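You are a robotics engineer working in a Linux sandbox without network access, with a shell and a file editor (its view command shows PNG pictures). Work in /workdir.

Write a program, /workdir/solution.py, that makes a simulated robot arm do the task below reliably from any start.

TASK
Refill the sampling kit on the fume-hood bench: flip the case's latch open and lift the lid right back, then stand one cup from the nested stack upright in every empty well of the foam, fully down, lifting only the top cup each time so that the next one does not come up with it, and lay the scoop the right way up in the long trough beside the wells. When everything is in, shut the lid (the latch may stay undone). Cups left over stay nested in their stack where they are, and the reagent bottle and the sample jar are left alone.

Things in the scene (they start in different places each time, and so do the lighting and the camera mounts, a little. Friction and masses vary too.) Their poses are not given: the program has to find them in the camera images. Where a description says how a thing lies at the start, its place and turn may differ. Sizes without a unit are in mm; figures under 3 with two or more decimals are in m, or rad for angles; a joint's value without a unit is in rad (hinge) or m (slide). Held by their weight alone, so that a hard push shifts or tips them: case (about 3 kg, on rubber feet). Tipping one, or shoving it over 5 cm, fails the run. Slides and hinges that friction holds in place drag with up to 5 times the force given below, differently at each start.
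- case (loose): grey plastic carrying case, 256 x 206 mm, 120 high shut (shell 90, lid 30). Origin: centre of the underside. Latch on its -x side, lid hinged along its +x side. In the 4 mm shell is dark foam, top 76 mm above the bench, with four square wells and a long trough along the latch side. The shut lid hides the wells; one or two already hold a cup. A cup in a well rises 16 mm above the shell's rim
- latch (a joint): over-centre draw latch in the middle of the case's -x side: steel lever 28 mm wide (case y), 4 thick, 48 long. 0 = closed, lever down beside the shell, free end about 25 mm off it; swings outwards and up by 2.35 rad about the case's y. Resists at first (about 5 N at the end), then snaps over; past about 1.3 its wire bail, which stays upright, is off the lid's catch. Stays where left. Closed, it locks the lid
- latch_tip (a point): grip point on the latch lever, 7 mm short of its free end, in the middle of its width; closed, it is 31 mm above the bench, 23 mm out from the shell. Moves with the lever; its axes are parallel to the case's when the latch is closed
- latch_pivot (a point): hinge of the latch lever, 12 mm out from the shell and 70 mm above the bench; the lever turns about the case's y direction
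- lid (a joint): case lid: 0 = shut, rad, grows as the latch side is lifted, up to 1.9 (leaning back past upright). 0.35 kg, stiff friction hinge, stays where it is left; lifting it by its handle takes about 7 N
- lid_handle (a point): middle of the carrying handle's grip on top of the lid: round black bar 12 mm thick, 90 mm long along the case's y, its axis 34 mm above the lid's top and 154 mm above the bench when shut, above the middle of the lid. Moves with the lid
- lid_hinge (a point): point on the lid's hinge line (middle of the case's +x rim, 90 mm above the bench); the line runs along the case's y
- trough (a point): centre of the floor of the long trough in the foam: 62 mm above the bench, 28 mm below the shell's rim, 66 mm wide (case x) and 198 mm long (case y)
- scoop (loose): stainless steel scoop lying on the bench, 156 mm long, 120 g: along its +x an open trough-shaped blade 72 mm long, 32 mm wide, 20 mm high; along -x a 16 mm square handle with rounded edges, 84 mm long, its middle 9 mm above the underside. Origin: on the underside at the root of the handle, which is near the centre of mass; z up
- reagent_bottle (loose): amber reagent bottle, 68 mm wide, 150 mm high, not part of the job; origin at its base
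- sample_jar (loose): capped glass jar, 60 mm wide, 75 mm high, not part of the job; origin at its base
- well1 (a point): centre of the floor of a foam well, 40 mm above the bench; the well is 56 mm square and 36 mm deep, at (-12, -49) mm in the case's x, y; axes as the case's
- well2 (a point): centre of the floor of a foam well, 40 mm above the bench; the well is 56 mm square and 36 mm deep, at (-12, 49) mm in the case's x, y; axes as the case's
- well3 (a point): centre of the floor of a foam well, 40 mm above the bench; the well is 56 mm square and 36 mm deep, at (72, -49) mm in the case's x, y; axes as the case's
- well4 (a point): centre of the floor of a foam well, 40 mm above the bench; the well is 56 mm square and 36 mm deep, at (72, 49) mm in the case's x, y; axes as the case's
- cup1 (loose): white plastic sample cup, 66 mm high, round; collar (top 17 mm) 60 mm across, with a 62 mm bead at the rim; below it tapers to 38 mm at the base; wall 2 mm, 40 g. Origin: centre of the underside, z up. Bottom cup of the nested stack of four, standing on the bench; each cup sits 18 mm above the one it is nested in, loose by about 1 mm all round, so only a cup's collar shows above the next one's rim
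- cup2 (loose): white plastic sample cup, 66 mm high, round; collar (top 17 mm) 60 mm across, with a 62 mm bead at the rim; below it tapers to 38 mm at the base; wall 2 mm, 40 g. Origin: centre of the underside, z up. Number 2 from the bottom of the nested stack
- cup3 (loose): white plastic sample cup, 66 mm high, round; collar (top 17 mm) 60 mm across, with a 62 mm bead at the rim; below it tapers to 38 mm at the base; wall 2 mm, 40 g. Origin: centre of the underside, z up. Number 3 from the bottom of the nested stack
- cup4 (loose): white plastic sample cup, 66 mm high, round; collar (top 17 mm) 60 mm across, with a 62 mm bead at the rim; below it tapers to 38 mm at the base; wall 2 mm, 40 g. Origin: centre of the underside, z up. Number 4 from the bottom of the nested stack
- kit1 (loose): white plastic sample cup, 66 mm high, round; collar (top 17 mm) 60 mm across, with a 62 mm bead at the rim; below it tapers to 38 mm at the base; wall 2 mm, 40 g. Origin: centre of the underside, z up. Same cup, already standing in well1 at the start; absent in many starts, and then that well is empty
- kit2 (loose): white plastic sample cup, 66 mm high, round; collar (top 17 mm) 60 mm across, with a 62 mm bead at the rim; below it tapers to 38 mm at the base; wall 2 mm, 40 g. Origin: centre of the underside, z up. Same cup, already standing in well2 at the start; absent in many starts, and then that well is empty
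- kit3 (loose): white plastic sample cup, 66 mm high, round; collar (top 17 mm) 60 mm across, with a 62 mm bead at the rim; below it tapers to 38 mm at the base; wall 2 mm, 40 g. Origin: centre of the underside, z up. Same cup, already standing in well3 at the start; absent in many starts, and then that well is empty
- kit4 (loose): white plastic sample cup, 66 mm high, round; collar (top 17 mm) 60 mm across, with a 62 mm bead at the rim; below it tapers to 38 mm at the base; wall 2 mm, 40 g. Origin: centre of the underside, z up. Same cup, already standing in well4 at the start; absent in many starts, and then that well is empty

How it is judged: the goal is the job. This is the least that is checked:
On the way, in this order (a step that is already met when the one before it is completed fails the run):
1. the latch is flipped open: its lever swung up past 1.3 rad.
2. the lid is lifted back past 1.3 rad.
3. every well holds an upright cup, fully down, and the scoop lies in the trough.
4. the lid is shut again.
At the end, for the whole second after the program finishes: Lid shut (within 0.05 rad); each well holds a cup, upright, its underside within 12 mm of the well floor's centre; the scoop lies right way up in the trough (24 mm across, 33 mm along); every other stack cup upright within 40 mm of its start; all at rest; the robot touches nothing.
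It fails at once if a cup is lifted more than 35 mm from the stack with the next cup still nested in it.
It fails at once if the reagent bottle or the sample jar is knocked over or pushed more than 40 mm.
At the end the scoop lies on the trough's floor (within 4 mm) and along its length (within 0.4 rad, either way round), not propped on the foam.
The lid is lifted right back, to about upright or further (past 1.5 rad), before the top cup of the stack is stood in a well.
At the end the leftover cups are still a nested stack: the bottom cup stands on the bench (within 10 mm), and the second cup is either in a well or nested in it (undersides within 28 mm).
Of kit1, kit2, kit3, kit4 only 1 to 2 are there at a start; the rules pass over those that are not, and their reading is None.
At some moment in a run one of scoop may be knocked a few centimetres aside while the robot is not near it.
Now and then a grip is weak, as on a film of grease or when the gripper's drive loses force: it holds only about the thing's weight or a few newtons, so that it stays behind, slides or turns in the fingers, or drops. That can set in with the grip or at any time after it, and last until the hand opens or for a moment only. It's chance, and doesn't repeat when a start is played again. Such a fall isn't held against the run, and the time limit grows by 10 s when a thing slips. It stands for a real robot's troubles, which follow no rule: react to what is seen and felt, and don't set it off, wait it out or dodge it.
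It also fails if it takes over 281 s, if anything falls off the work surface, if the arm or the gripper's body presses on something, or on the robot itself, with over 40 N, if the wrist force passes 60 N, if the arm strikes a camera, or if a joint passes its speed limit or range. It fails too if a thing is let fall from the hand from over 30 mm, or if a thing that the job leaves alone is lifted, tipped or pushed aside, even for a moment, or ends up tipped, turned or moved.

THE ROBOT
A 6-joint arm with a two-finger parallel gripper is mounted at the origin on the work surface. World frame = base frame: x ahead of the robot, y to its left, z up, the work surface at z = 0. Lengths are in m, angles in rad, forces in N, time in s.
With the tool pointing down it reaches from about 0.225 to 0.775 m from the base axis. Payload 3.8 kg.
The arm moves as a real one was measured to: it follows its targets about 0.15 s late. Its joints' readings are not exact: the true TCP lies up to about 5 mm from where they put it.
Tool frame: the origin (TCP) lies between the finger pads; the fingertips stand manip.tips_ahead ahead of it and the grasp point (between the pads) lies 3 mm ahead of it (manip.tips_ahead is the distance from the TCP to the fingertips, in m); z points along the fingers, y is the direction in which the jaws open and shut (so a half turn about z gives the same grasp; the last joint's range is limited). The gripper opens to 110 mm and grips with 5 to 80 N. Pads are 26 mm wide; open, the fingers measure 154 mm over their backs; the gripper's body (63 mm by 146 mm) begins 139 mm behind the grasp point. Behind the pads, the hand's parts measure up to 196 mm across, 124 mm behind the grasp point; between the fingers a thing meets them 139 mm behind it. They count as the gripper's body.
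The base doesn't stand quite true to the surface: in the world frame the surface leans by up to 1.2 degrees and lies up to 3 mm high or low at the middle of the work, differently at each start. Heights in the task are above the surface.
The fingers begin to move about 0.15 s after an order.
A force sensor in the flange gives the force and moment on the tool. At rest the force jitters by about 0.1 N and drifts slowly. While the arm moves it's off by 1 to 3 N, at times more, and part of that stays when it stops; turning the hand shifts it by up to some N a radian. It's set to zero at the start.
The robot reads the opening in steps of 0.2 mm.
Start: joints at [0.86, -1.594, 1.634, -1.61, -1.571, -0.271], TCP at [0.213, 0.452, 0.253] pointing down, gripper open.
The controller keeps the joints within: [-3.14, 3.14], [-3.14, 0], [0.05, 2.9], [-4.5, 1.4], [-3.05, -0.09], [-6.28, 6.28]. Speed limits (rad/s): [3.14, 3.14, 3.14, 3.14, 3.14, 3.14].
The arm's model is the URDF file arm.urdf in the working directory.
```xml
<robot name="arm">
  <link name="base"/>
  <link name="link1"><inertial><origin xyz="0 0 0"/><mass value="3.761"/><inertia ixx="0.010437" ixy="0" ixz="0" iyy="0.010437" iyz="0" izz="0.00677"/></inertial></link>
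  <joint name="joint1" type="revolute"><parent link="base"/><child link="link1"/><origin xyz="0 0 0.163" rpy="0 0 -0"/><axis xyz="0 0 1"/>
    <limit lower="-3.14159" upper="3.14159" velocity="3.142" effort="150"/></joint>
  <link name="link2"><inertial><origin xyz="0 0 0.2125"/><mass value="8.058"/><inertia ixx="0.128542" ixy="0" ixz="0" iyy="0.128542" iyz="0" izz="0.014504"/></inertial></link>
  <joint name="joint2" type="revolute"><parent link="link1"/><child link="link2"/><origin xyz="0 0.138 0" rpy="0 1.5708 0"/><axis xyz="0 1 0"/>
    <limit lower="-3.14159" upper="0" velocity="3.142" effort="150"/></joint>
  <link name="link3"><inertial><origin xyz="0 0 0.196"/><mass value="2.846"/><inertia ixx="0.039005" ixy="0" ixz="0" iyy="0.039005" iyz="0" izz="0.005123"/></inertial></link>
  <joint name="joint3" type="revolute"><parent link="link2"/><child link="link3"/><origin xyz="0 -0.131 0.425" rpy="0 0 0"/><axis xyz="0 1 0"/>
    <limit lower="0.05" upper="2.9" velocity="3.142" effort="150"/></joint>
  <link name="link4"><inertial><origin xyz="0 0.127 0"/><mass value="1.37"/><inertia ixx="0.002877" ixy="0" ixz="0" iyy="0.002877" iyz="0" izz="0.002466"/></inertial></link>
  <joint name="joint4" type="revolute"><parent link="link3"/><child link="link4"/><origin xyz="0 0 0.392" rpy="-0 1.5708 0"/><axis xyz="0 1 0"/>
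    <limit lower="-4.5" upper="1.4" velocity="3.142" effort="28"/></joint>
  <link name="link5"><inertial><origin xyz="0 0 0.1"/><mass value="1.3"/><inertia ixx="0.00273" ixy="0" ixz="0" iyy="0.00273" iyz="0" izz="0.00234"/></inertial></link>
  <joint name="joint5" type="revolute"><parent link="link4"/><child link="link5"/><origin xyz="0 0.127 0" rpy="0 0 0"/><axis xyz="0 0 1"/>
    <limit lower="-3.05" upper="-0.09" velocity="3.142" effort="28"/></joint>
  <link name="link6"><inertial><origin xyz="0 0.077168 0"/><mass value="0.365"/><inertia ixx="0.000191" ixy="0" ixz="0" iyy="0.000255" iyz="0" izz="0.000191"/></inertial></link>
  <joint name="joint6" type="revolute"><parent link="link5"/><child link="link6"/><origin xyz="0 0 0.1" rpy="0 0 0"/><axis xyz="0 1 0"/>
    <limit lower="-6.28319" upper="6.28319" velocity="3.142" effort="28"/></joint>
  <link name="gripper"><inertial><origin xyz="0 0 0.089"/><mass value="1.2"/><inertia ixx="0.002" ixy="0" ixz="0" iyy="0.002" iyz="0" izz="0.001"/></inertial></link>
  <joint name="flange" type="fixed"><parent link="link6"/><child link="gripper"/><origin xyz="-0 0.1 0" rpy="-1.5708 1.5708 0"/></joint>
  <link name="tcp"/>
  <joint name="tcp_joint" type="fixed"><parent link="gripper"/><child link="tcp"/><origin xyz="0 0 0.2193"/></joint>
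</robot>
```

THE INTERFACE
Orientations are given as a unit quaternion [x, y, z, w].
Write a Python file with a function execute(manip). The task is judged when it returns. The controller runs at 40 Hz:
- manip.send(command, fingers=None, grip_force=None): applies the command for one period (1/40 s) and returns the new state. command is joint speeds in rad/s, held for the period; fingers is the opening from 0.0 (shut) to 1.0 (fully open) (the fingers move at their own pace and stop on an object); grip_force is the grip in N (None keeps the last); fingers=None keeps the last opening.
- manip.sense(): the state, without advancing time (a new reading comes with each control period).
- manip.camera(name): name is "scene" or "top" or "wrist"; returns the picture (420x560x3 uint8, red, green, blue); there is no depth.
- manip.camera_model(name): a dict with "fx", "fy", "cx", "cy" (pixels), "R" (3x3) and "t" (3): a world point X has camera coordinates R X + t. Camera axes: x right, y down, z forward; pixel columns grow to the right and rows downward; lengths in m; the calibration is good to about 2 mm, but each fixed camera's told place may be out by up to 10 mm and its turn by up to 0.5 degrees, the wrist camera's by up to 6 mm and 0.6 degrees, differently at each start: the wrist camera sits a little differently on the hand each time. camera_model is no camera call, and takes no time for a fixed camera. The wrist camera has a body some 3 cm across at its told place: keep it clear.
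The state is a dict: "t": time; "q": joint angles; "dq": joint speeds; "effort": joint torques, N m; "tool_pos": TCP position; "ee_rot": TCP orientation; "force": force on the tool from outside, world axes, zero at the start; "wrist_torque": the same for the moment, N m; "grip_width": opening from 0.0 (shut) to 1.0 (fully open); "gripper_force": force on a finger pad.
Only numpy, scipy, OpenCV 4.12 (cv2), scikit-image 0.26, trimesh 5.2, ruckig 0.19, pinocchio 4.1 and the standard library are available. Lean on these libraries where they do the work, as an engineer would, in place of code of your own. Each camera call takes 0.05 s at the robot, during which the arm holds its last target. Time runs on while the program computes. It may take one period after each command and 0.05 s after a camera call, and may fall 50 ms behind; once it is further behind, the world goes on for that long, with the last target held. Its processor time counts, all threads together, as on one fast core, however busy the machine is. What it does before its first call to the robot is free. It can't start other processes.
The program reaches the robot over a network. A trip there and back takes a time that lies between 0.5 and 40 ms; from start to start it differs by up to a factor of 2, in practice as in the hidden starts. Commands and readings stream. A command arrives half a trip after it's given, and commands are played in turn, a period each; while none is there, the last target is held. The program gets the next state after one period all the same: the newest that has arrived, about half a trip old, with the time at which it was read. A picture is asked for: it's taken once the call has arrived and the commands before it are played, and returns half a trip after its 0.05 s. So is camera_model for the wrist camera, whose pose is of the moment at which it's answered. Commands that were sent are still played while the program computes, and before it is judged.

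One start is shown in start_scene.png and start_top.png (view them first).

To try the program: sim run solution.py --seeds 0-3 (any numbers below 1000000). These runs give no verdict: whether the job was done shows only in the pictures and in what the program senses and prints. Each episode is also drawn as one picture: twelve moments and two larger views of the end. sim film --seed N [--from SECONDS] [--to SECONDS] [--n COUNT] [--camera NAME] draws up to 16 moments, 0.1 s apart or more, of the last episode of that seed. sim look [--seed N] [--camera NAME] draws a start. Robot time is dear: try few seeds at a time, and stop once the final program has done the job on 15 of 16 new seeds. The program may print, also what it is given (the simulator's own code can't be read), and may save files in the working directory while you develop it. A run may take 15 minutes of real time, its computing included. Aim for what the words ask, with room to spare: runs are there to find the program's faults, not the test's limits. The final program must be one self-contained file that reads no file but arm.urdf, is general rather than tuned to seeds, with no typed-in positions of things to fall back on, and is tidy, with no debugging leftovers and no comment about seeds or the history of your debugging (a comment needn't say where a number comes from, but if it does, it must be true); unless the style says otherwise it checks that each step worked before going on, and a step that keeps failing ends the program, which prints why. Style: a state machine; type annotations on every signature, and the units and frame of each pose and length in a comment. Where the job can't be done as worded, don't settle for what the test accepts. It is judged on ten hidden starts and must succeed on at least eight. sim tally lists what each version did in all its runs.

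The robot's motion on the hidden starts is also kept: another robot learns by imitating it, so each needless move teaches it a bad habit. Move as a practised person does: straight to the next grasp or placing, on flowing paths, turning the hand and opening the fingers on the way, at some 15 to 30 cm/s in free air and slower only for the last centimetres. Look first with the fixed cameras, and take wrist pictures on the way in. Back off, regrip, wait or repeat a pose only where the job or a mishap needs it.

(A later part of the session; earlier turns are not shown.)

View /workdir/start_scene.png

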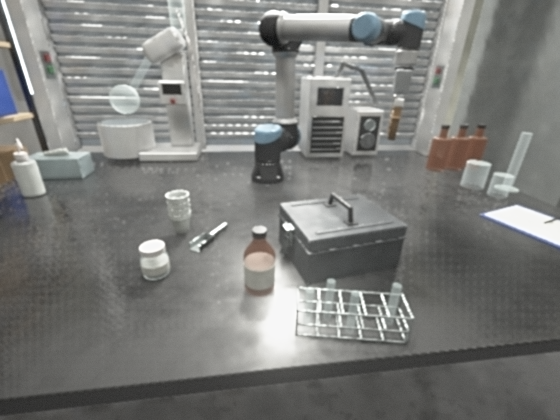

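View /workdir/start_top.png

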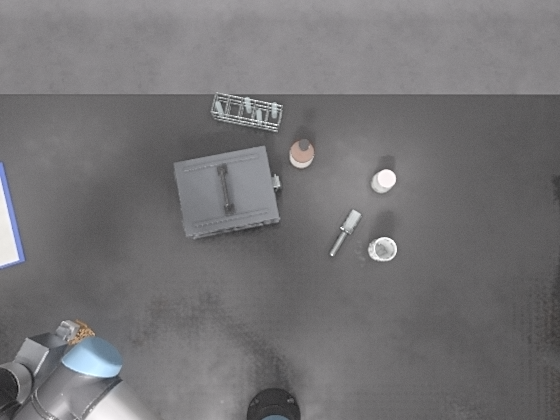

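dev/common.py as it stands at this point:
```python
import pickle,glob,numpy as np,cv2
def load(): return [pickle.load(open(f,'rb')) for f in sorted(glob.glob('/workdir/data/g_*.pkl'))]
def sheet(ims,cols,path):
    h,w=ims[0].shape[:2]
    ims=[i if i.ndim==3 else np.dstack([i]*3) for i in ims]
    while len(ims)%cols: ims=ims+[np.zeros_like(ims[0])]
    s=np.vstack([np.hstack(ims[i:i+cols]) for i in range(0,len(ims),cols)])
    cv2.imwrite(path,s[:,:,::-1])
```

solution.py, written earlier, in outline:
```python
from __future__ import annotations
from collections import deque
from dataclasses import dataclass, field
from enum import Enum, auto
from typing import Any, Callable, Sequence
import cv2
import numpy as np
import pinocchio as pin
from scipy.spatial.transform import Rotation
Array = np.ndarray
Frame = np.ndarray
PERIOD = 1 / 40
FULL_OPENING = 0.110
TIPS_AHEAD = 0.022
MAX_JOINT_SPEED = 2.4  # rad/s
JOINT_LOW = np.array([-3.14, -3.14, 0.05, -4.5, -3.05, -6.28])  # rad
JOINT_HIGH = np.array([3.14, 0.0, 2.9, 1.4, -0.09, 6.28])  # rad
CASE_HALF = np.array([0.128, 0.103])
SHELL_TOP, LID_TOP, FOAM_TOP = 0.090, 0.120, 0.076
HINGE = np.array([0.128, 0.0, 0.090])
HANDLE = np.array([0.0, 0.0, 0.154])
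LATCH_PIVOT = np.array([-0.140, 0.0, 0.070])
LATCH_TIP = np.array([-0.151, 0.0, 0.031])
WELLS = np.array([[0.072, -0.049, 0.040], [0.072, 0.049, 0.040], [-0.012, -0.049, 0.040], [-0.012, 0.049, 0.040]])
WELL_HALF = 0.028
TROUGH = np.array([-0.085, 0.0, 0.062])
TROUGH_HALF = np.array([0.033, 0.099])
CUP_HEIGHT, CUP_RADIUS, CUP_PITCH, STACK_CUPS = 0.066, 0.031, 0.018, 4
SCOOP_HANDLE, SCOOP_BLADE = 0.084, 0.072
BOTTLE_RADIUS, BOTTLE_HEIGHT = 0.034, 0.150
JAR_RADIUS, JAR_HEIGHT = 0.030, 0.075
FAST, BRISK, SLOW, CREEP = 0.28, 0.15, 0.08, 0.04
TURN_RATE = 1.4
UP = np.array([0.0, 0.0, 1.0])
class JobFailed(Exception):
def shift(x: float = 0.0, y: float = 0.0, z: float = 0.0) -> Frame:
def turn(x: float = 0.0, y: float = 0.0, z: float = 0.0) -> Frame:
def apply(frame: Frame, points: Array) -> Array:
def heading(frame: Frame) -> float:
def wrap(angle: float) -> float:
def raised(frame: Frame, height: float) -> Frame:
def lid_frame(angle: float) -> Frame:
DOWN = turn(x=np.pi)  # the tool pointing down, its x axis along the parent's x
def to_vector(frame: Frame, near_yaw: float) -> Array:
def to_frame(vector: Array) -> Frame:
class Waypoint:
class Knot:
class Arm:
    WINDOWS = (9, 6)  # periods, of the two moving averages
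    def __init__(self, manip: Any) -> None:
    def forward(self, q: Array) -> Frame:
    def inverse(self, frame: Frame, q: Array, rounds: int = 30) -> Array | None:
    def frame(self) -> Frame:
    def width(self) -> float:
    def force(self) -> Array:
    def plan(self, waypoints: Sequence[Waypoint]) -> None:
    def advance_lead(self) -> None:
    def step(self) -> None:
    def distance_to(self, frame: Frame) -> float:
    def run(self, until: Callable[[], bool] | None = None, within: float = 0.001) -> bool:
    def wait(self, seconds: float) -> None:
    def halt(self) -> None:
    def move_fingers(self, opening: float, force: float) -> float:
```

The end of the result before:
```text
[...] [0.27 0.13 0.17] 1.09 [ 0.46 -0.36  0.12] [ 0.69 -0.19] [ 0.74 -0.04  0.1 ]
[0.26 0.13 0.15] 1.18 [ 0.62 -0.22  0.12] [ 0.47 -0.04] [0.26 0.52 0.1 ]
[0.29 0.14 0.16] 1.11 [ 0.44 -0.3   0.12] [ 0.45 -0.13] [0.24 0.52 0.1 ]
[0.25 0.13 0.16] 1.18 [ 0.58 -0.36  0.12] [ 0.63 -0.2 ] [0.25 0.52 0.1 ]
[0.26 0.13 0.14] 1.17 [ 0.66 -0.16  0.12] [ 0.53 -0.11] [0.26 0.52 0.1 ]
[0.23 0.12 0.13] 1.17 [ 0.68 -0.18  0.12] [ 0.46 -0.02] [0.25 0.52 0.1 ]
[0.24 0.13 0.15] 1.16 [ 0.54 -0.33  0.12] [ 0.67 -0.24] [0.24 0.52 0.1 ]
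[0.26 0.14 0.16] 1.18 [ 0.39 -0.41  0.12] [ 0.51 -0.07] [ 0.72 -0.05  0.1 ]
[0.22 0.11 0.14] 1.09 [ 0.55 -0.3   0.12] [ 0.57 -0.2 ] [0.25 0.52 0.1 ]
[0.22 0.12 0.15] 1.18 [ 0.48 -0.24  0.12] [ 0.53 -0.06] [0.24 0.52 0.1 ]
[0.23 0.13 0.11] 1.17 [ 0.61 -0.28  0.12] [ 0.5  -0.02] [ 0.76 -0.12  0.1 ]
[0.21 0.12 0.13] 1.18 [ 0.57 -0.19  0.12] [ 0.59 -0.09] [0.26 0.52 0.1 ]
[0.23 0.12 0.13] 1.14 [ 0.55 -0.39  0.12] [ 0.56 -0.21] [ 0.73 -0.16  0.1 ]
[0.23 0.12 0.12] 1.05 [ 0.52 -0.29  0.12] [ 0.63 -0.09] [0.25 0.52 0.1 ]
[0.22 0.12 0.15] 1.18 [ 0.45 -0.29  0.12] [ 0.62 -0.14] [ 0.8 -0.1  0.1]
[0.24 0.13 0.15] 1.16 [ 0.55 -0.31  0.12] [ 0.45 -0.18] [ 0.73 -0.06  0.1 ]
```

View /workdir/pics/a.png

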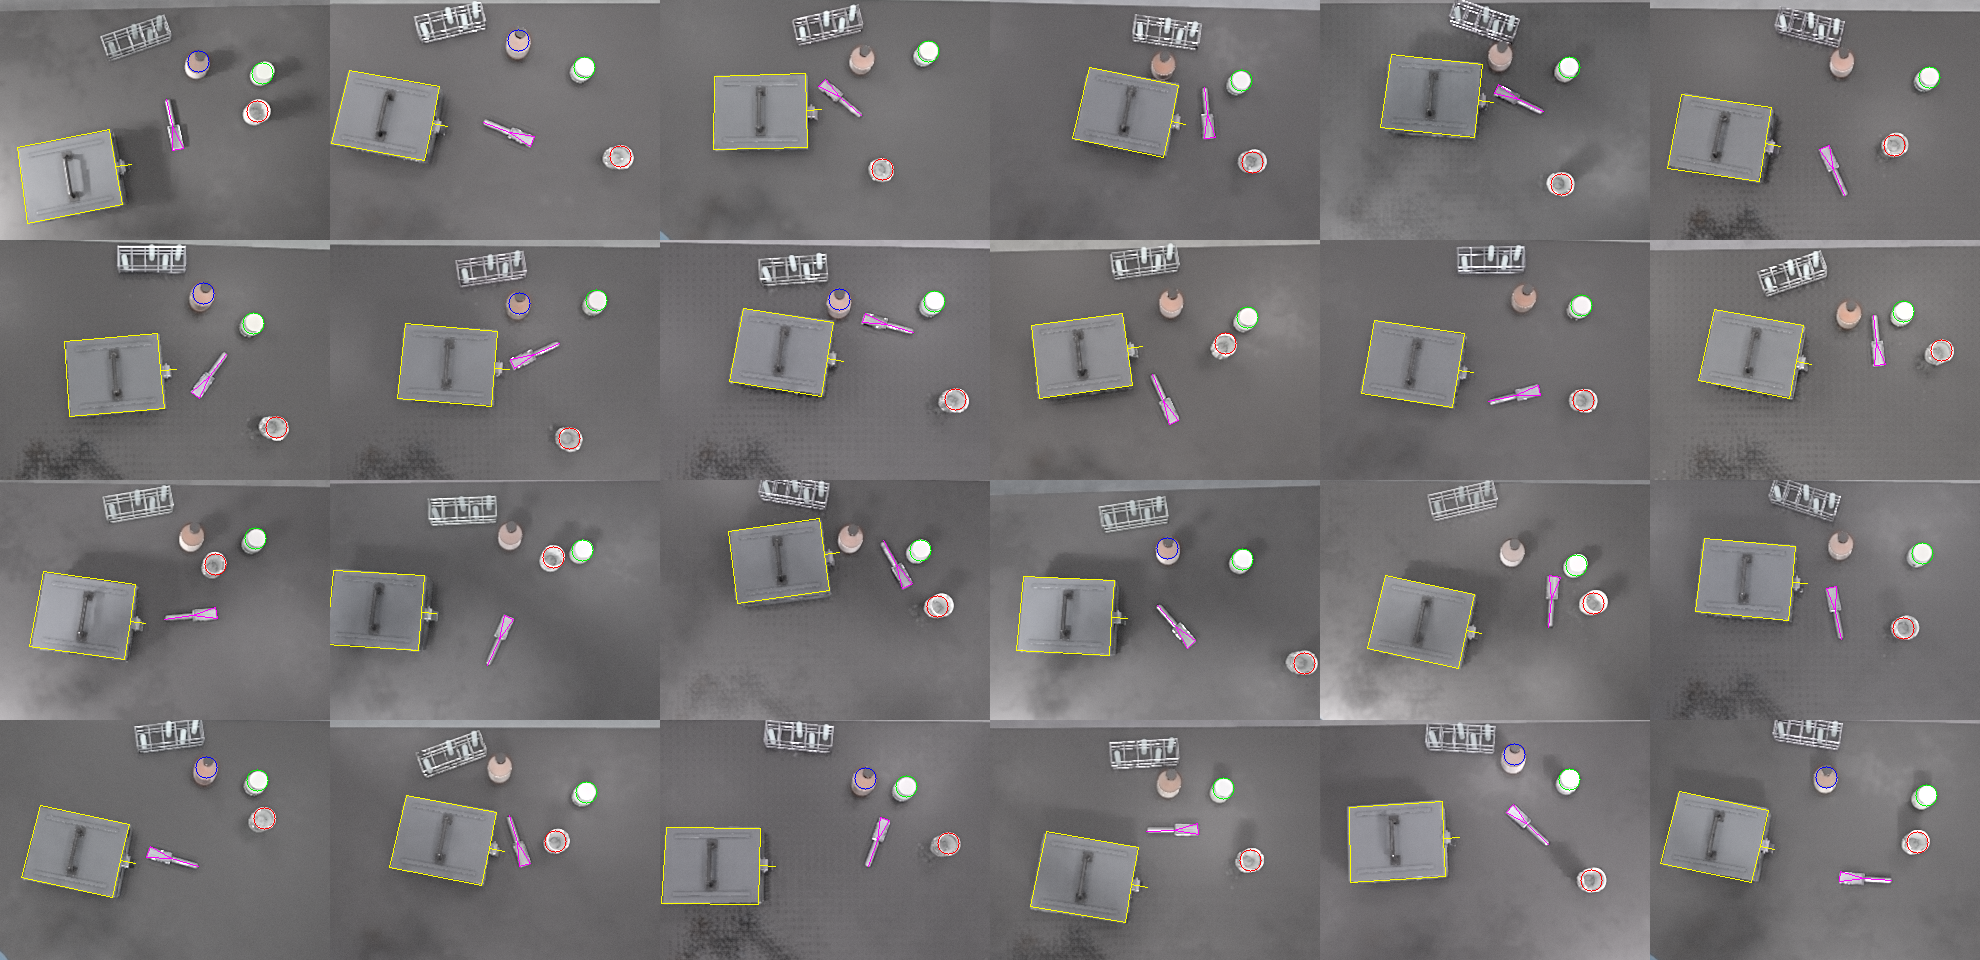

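```bash
cd /workdir; cat > dev/rec.py <<'E'
import pickle,time,numpy as np
class Rec:
    def __init__(s,m): s.m=m; s.log=[]; s.pics=[]; s.tips_ahead=m.tips_ahead; s.models={}; s.tag=''
    def send(s,c,fingers=None,grip_force=None):
        r=s.m.send(c,fingers,grip_force); s.log.append((np.array(c),fingers,r)); return r
    def sense(s): return s.m.sense()
    def camera(s,n):
        a=s.m.sense(); im=s.m.camera(n); b=s.m.sense(); s.pics.append(dict(name=n,im=im,a=a,b=b,i=len(s.log),tag=s.tag)); return im
    def camera_model(s,n):
        r=s.m.camera_model(n); s.models.setdefault(n,(r,s.m.sense())); return r
    def save(s,name):
        pickle.dump(dict(log=s.log,pics=s.pics,models=s.models),open('/workdir/data/%s.pkl'%name,'wb'))
E
cat > dev/ex1.py <<'E'
import sys; sys.path[:0]=['/workdir','/workdir/dev']
from solution import *
from rec import Rec
def execute(m):
    m=Rec(m)
    try:
        v=view_from_model(m.camera('top'),m.camera_model('top')); m.camera('scene'); m.camera_model('scene'); m.camera('wrist'); m.camera_model('wrist')
        c=search_case(v); s=search_stack(v); _,f=search_scoop(v,WORK_CENTRE,.36,0,np.arange(0,np.pi,.1))
        a=Arm(m); a.opening=.06
        def go(fr,sp=FAST): a.plan([Waypoint(fr,sp)]); a.run(); a.wait(.2); m.camera('wrist')
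        go(c@shift(-.05,0,.26)@turn(z=1.2)@DOWN)
        go(c@shift(-.16,0,.22)@DOWN)
        a.plan([Waypoint(c@shift(-.18,0,.09)@turn(y=-.2)@DOWN,.15)]); a.wait(.6); m.camera('wrist'); a.run(); a.wait(.2); m.camera('wrist'); m.camera('scene')
        go(c@shift(-.18,0,.22)@DOWN)
        go(c@shift(0,0,.154)@turn(y=-.4)@turn(x=-.6)@shift(z=.10)@turn(z=np.pi/2)@DOWN); m.camera('scene')
        a.opening=.08
        go(shift(*s)@shift(z=.15)@turn(z=1.57)@DOWN)
        a.plan([Waypoint(shift(*s)@shift(z=.045)@turn(z=1.57)@DOWN,.15)]); a.wait(.6); m.camera('wrist'); a.run(); a.wait(.2); m.camera('wrist')
        a.opening=.04
        go(shift(*s)@shift(z=.1)@turn(z=1.57)@DOWN)
        go(f@shift(z=.2)@DOWN); go(f@shift(z=.1)@DOWN)
    finally: m.save('ex1')
E
sim run dev/ex1.py --seeds 3; cd dev; python3 -c "
from common import *
r=pickle.load(open('../data/ex1.pkl','rb'))
for p in r['pics']: print(p['name'],p['a']['t'],p['b']['t'],r['log'][p['i']][2]['t'] if p['i']<len(r['log']) else 0)
sheet([p['im'] for p in r['pics'][3:]],4,'../pics/a.png')"
```

View /workdir/pics/a.png

```text
seed 3: ran (17.45 s, 0.09 s of it while the program computed)
  peaks (forces smoothed over 0.04 s; joint_speed as a share of its limit): {'wrist_N': 1.69, 'joint_speed': 0.4}
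seed 3 drawn, picture: /workdir/pics/film_25_3.png
1 run
top 0.0 0.05 0.2833
scene 0.05 0.1083 0.2833
wrist 0.1083 0.1583 0.2833
wrist 2.6833 2.7333 2.7583
wrist 4.2333 4.2833 4.3083
wrist 4.8833 4.9417 4.9667
wrist 5.8667 5.9167 6.0
scene 5.9167 5.975 6.0
wrist 7.125 7.175 7.2
wrist 8.975 9.025 9.1083
scene 9.025 9.0833 9.1083
wrist 10.9583 11.0083 11.0333
wrist 11.6083 11.6583 11.6833
wrist 12.4083 12.4667 12.4917
wrist 13.3667 13.4167 13.4417
wrist 14.9917 15.05 15.075
wrist 16.1 16.15 0
```

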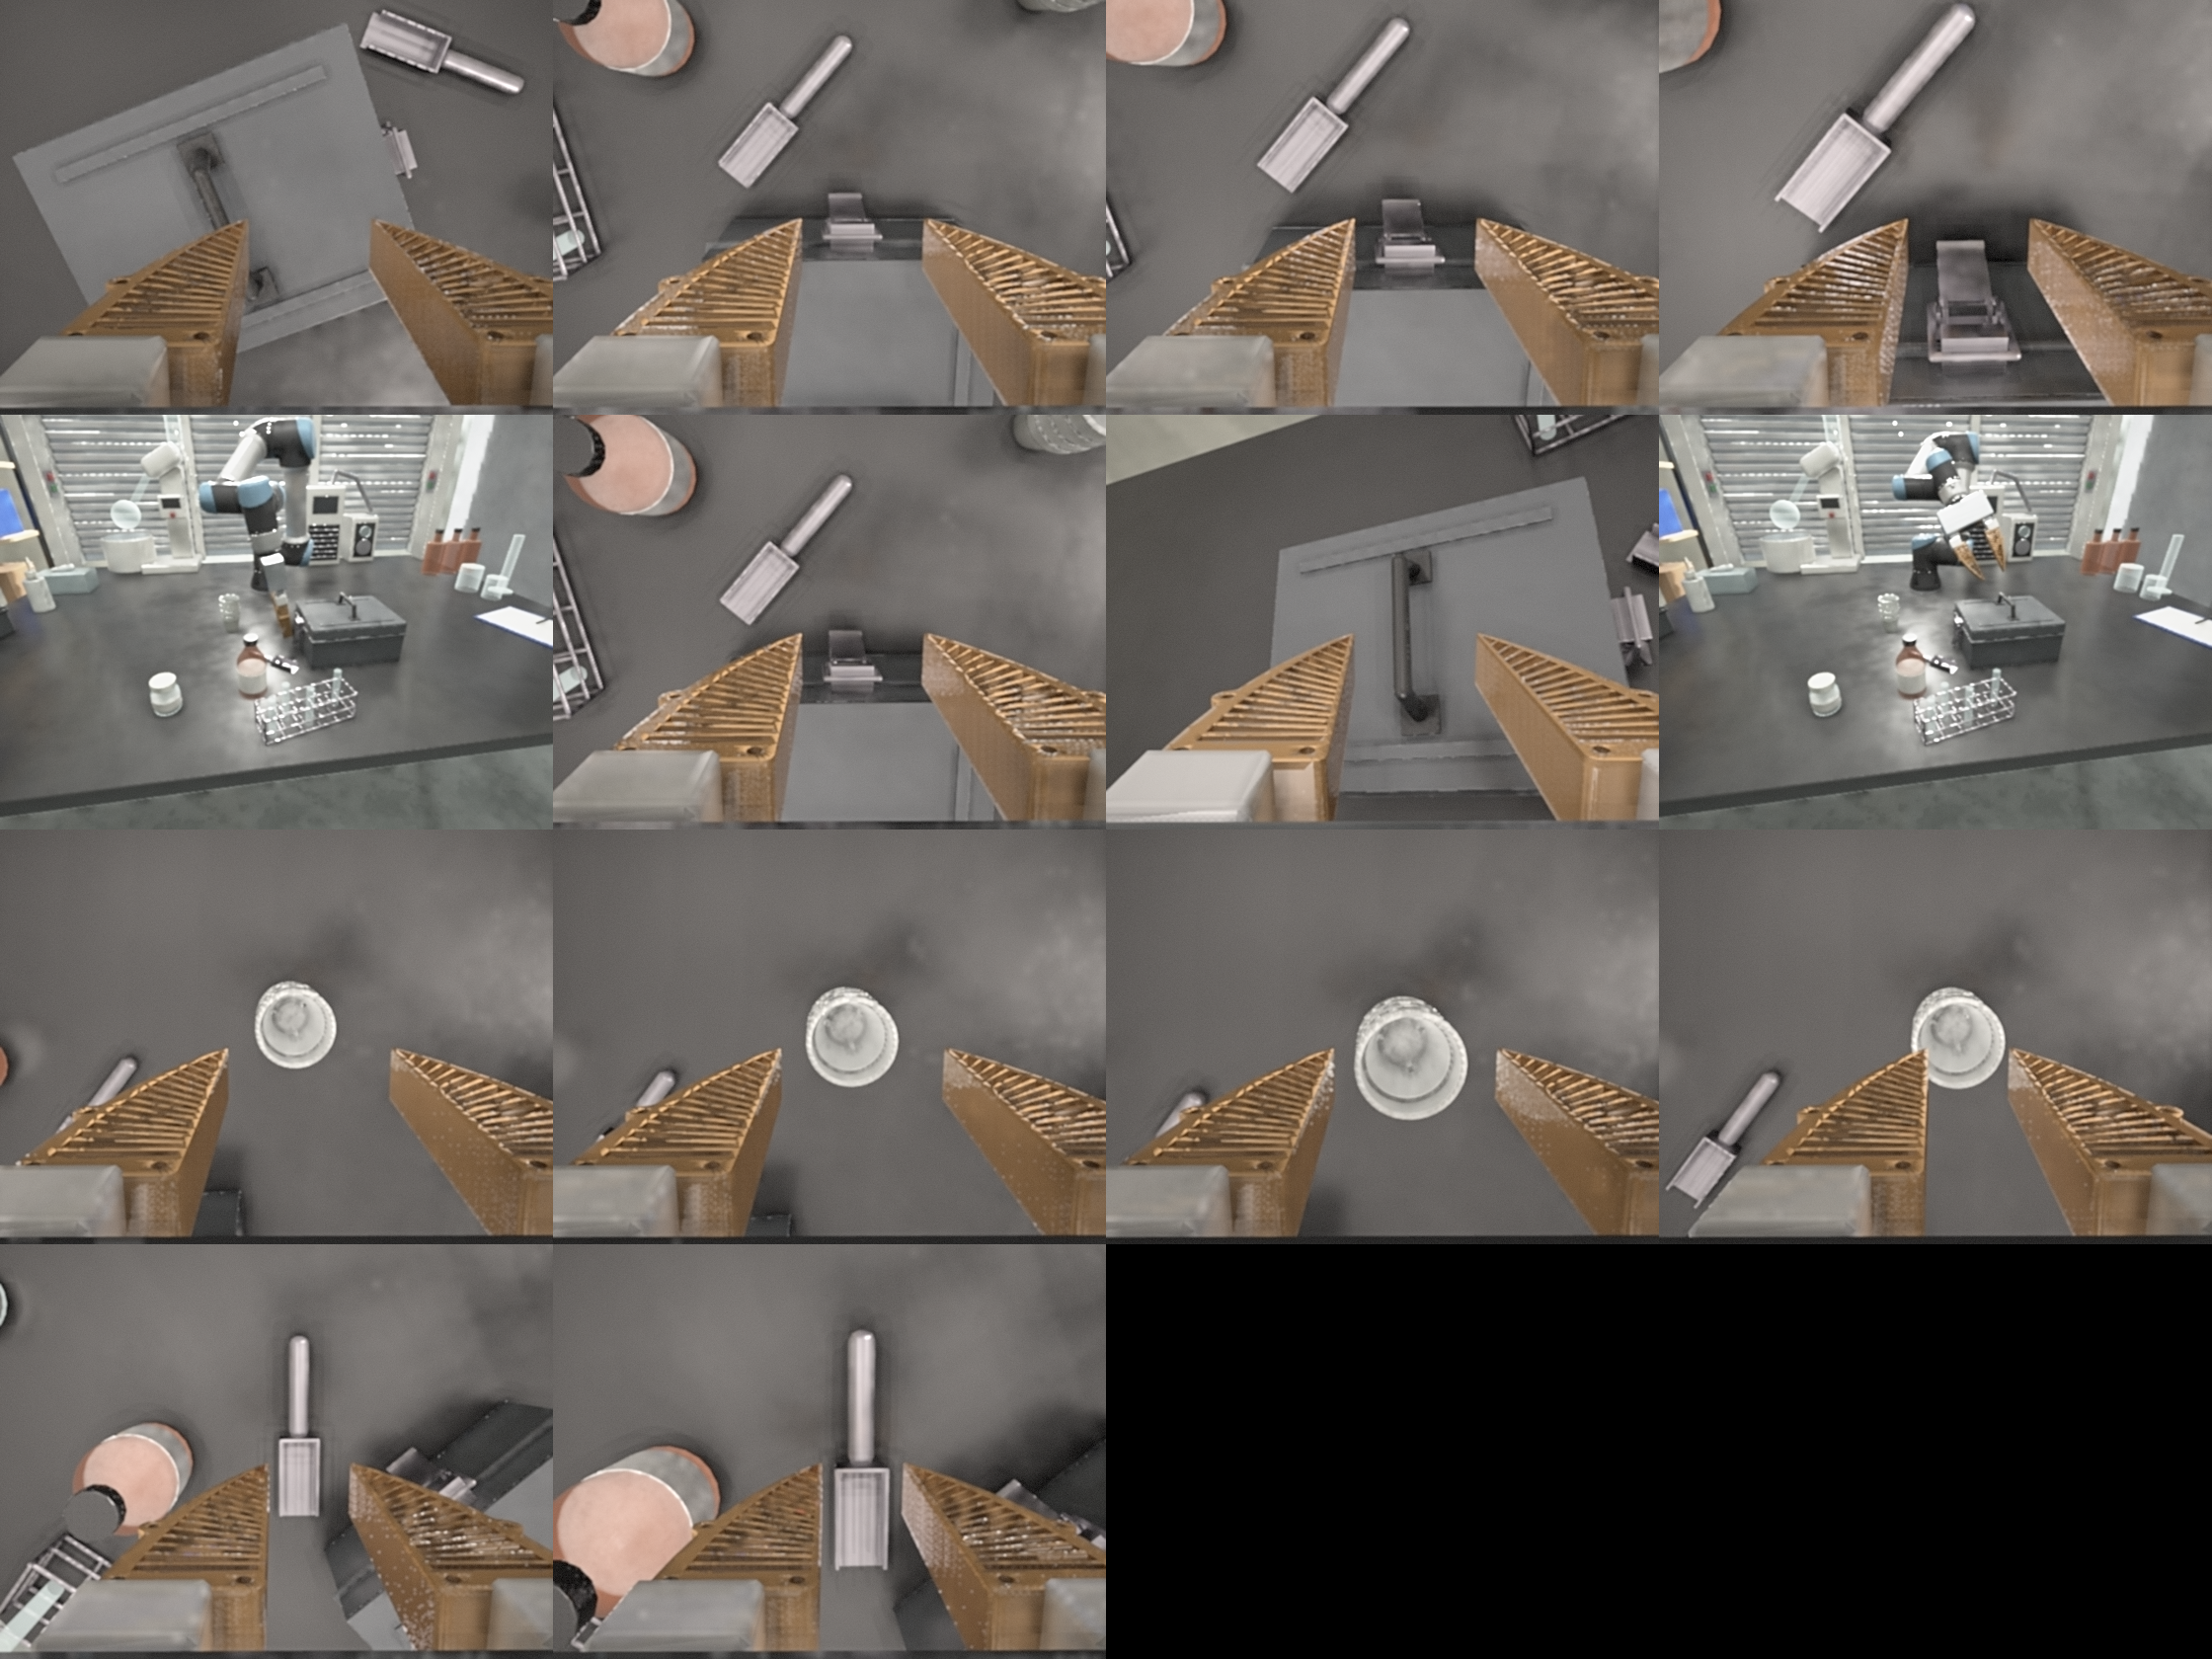

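```bash
cd /workdir/dev; python3 -c "
from common import *
r=pickle.load(open('../data/ex1.pkl','rb')); P=[p['im'] for p in r['pics'][3:]]
z=lambda im,x,y,w=160,h=160,k=4:cv2.resize(im[y:y+h,x:x+w],None,fx=k,fy=k,interpolation=cv2.INTER_CUBIC)
sheet([z(P[3],230,225),z(P[0],330,80),z(P[4],250,160,80,80,8),z(P[10],230,150),z(P[6],230,130,213,213,3)[:640,:640].repeat(1,0) if 0 else cv2.resize(P[6][130:343,210:423],(640,640)),cv2.resize(P[13][80:340,180:440],(640,640))],3,'../pics/a.png')
import sys; sys.path.insert(0,'..')
L=r['log']; q=np.array([l[2]['q'] for l in L]); c=np.array([l[0] for l in L]); t=np.array([l[2]['t'] for l in L]); tg=r['pics'][0]['a']['q']+np.cumsum(c,0)/40
print((q[-1]-tg[-1]))
for i in list(range(0,26,2))+list(range(84,100,2)): print(i,t[i],round(tg[i,5],4),round(q[i,5],4),round(L[i][2]['grip_width']*110,1))
"
```

View /workdir/pics/a.png

```text
[ 1.47219024e-05 -4.01861952e-05 -1.23096612e-04  1.63538823e-04
 -4.10249660e-05  1.74151994e-06]
0 0.2833 -0.2712 -0.2713 110.1
2 0.3333 -0.2701 -0.2712 110.1
4 0.3833 -0.2671 -0.2709 110.1
6 0.4333 -0.2614 -0.2699 107.0
8 0.4833 -0.2529 -0.2673 93.0
10 0.5333 -0.2423 -0.2628 74.9
12 0.5833 -0.2304 -0.2559 65.2
14 0.6333 -0.2182 -0.2471 61.9
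16 0.6833 -0.2061 -0.2369 60.6
18 0.7333 -0.194 -0.2258 60.3
20 0.7833 -0.1819 -0.2142 60.1
22 0.8333 -0.1698 -0.2024 60.1
24 0.8833 -0.1575 -0.1904 60.1
84 2.3833 0.3039 0.2967 59.9
86 2.4333 0.3039 0.3001 59.9
88 2.4833 0.3039 0.3019 59.9
90 2.5333 0.3039 0.3028 59.9
92 2.5833 0.3039 0.3033 59.9
94 2.6333 0.3039 0.3036 59.9
96 2.6833 0.3039 0.3037 59.9
98 2.7833 0.306 0.3039 59.9
```

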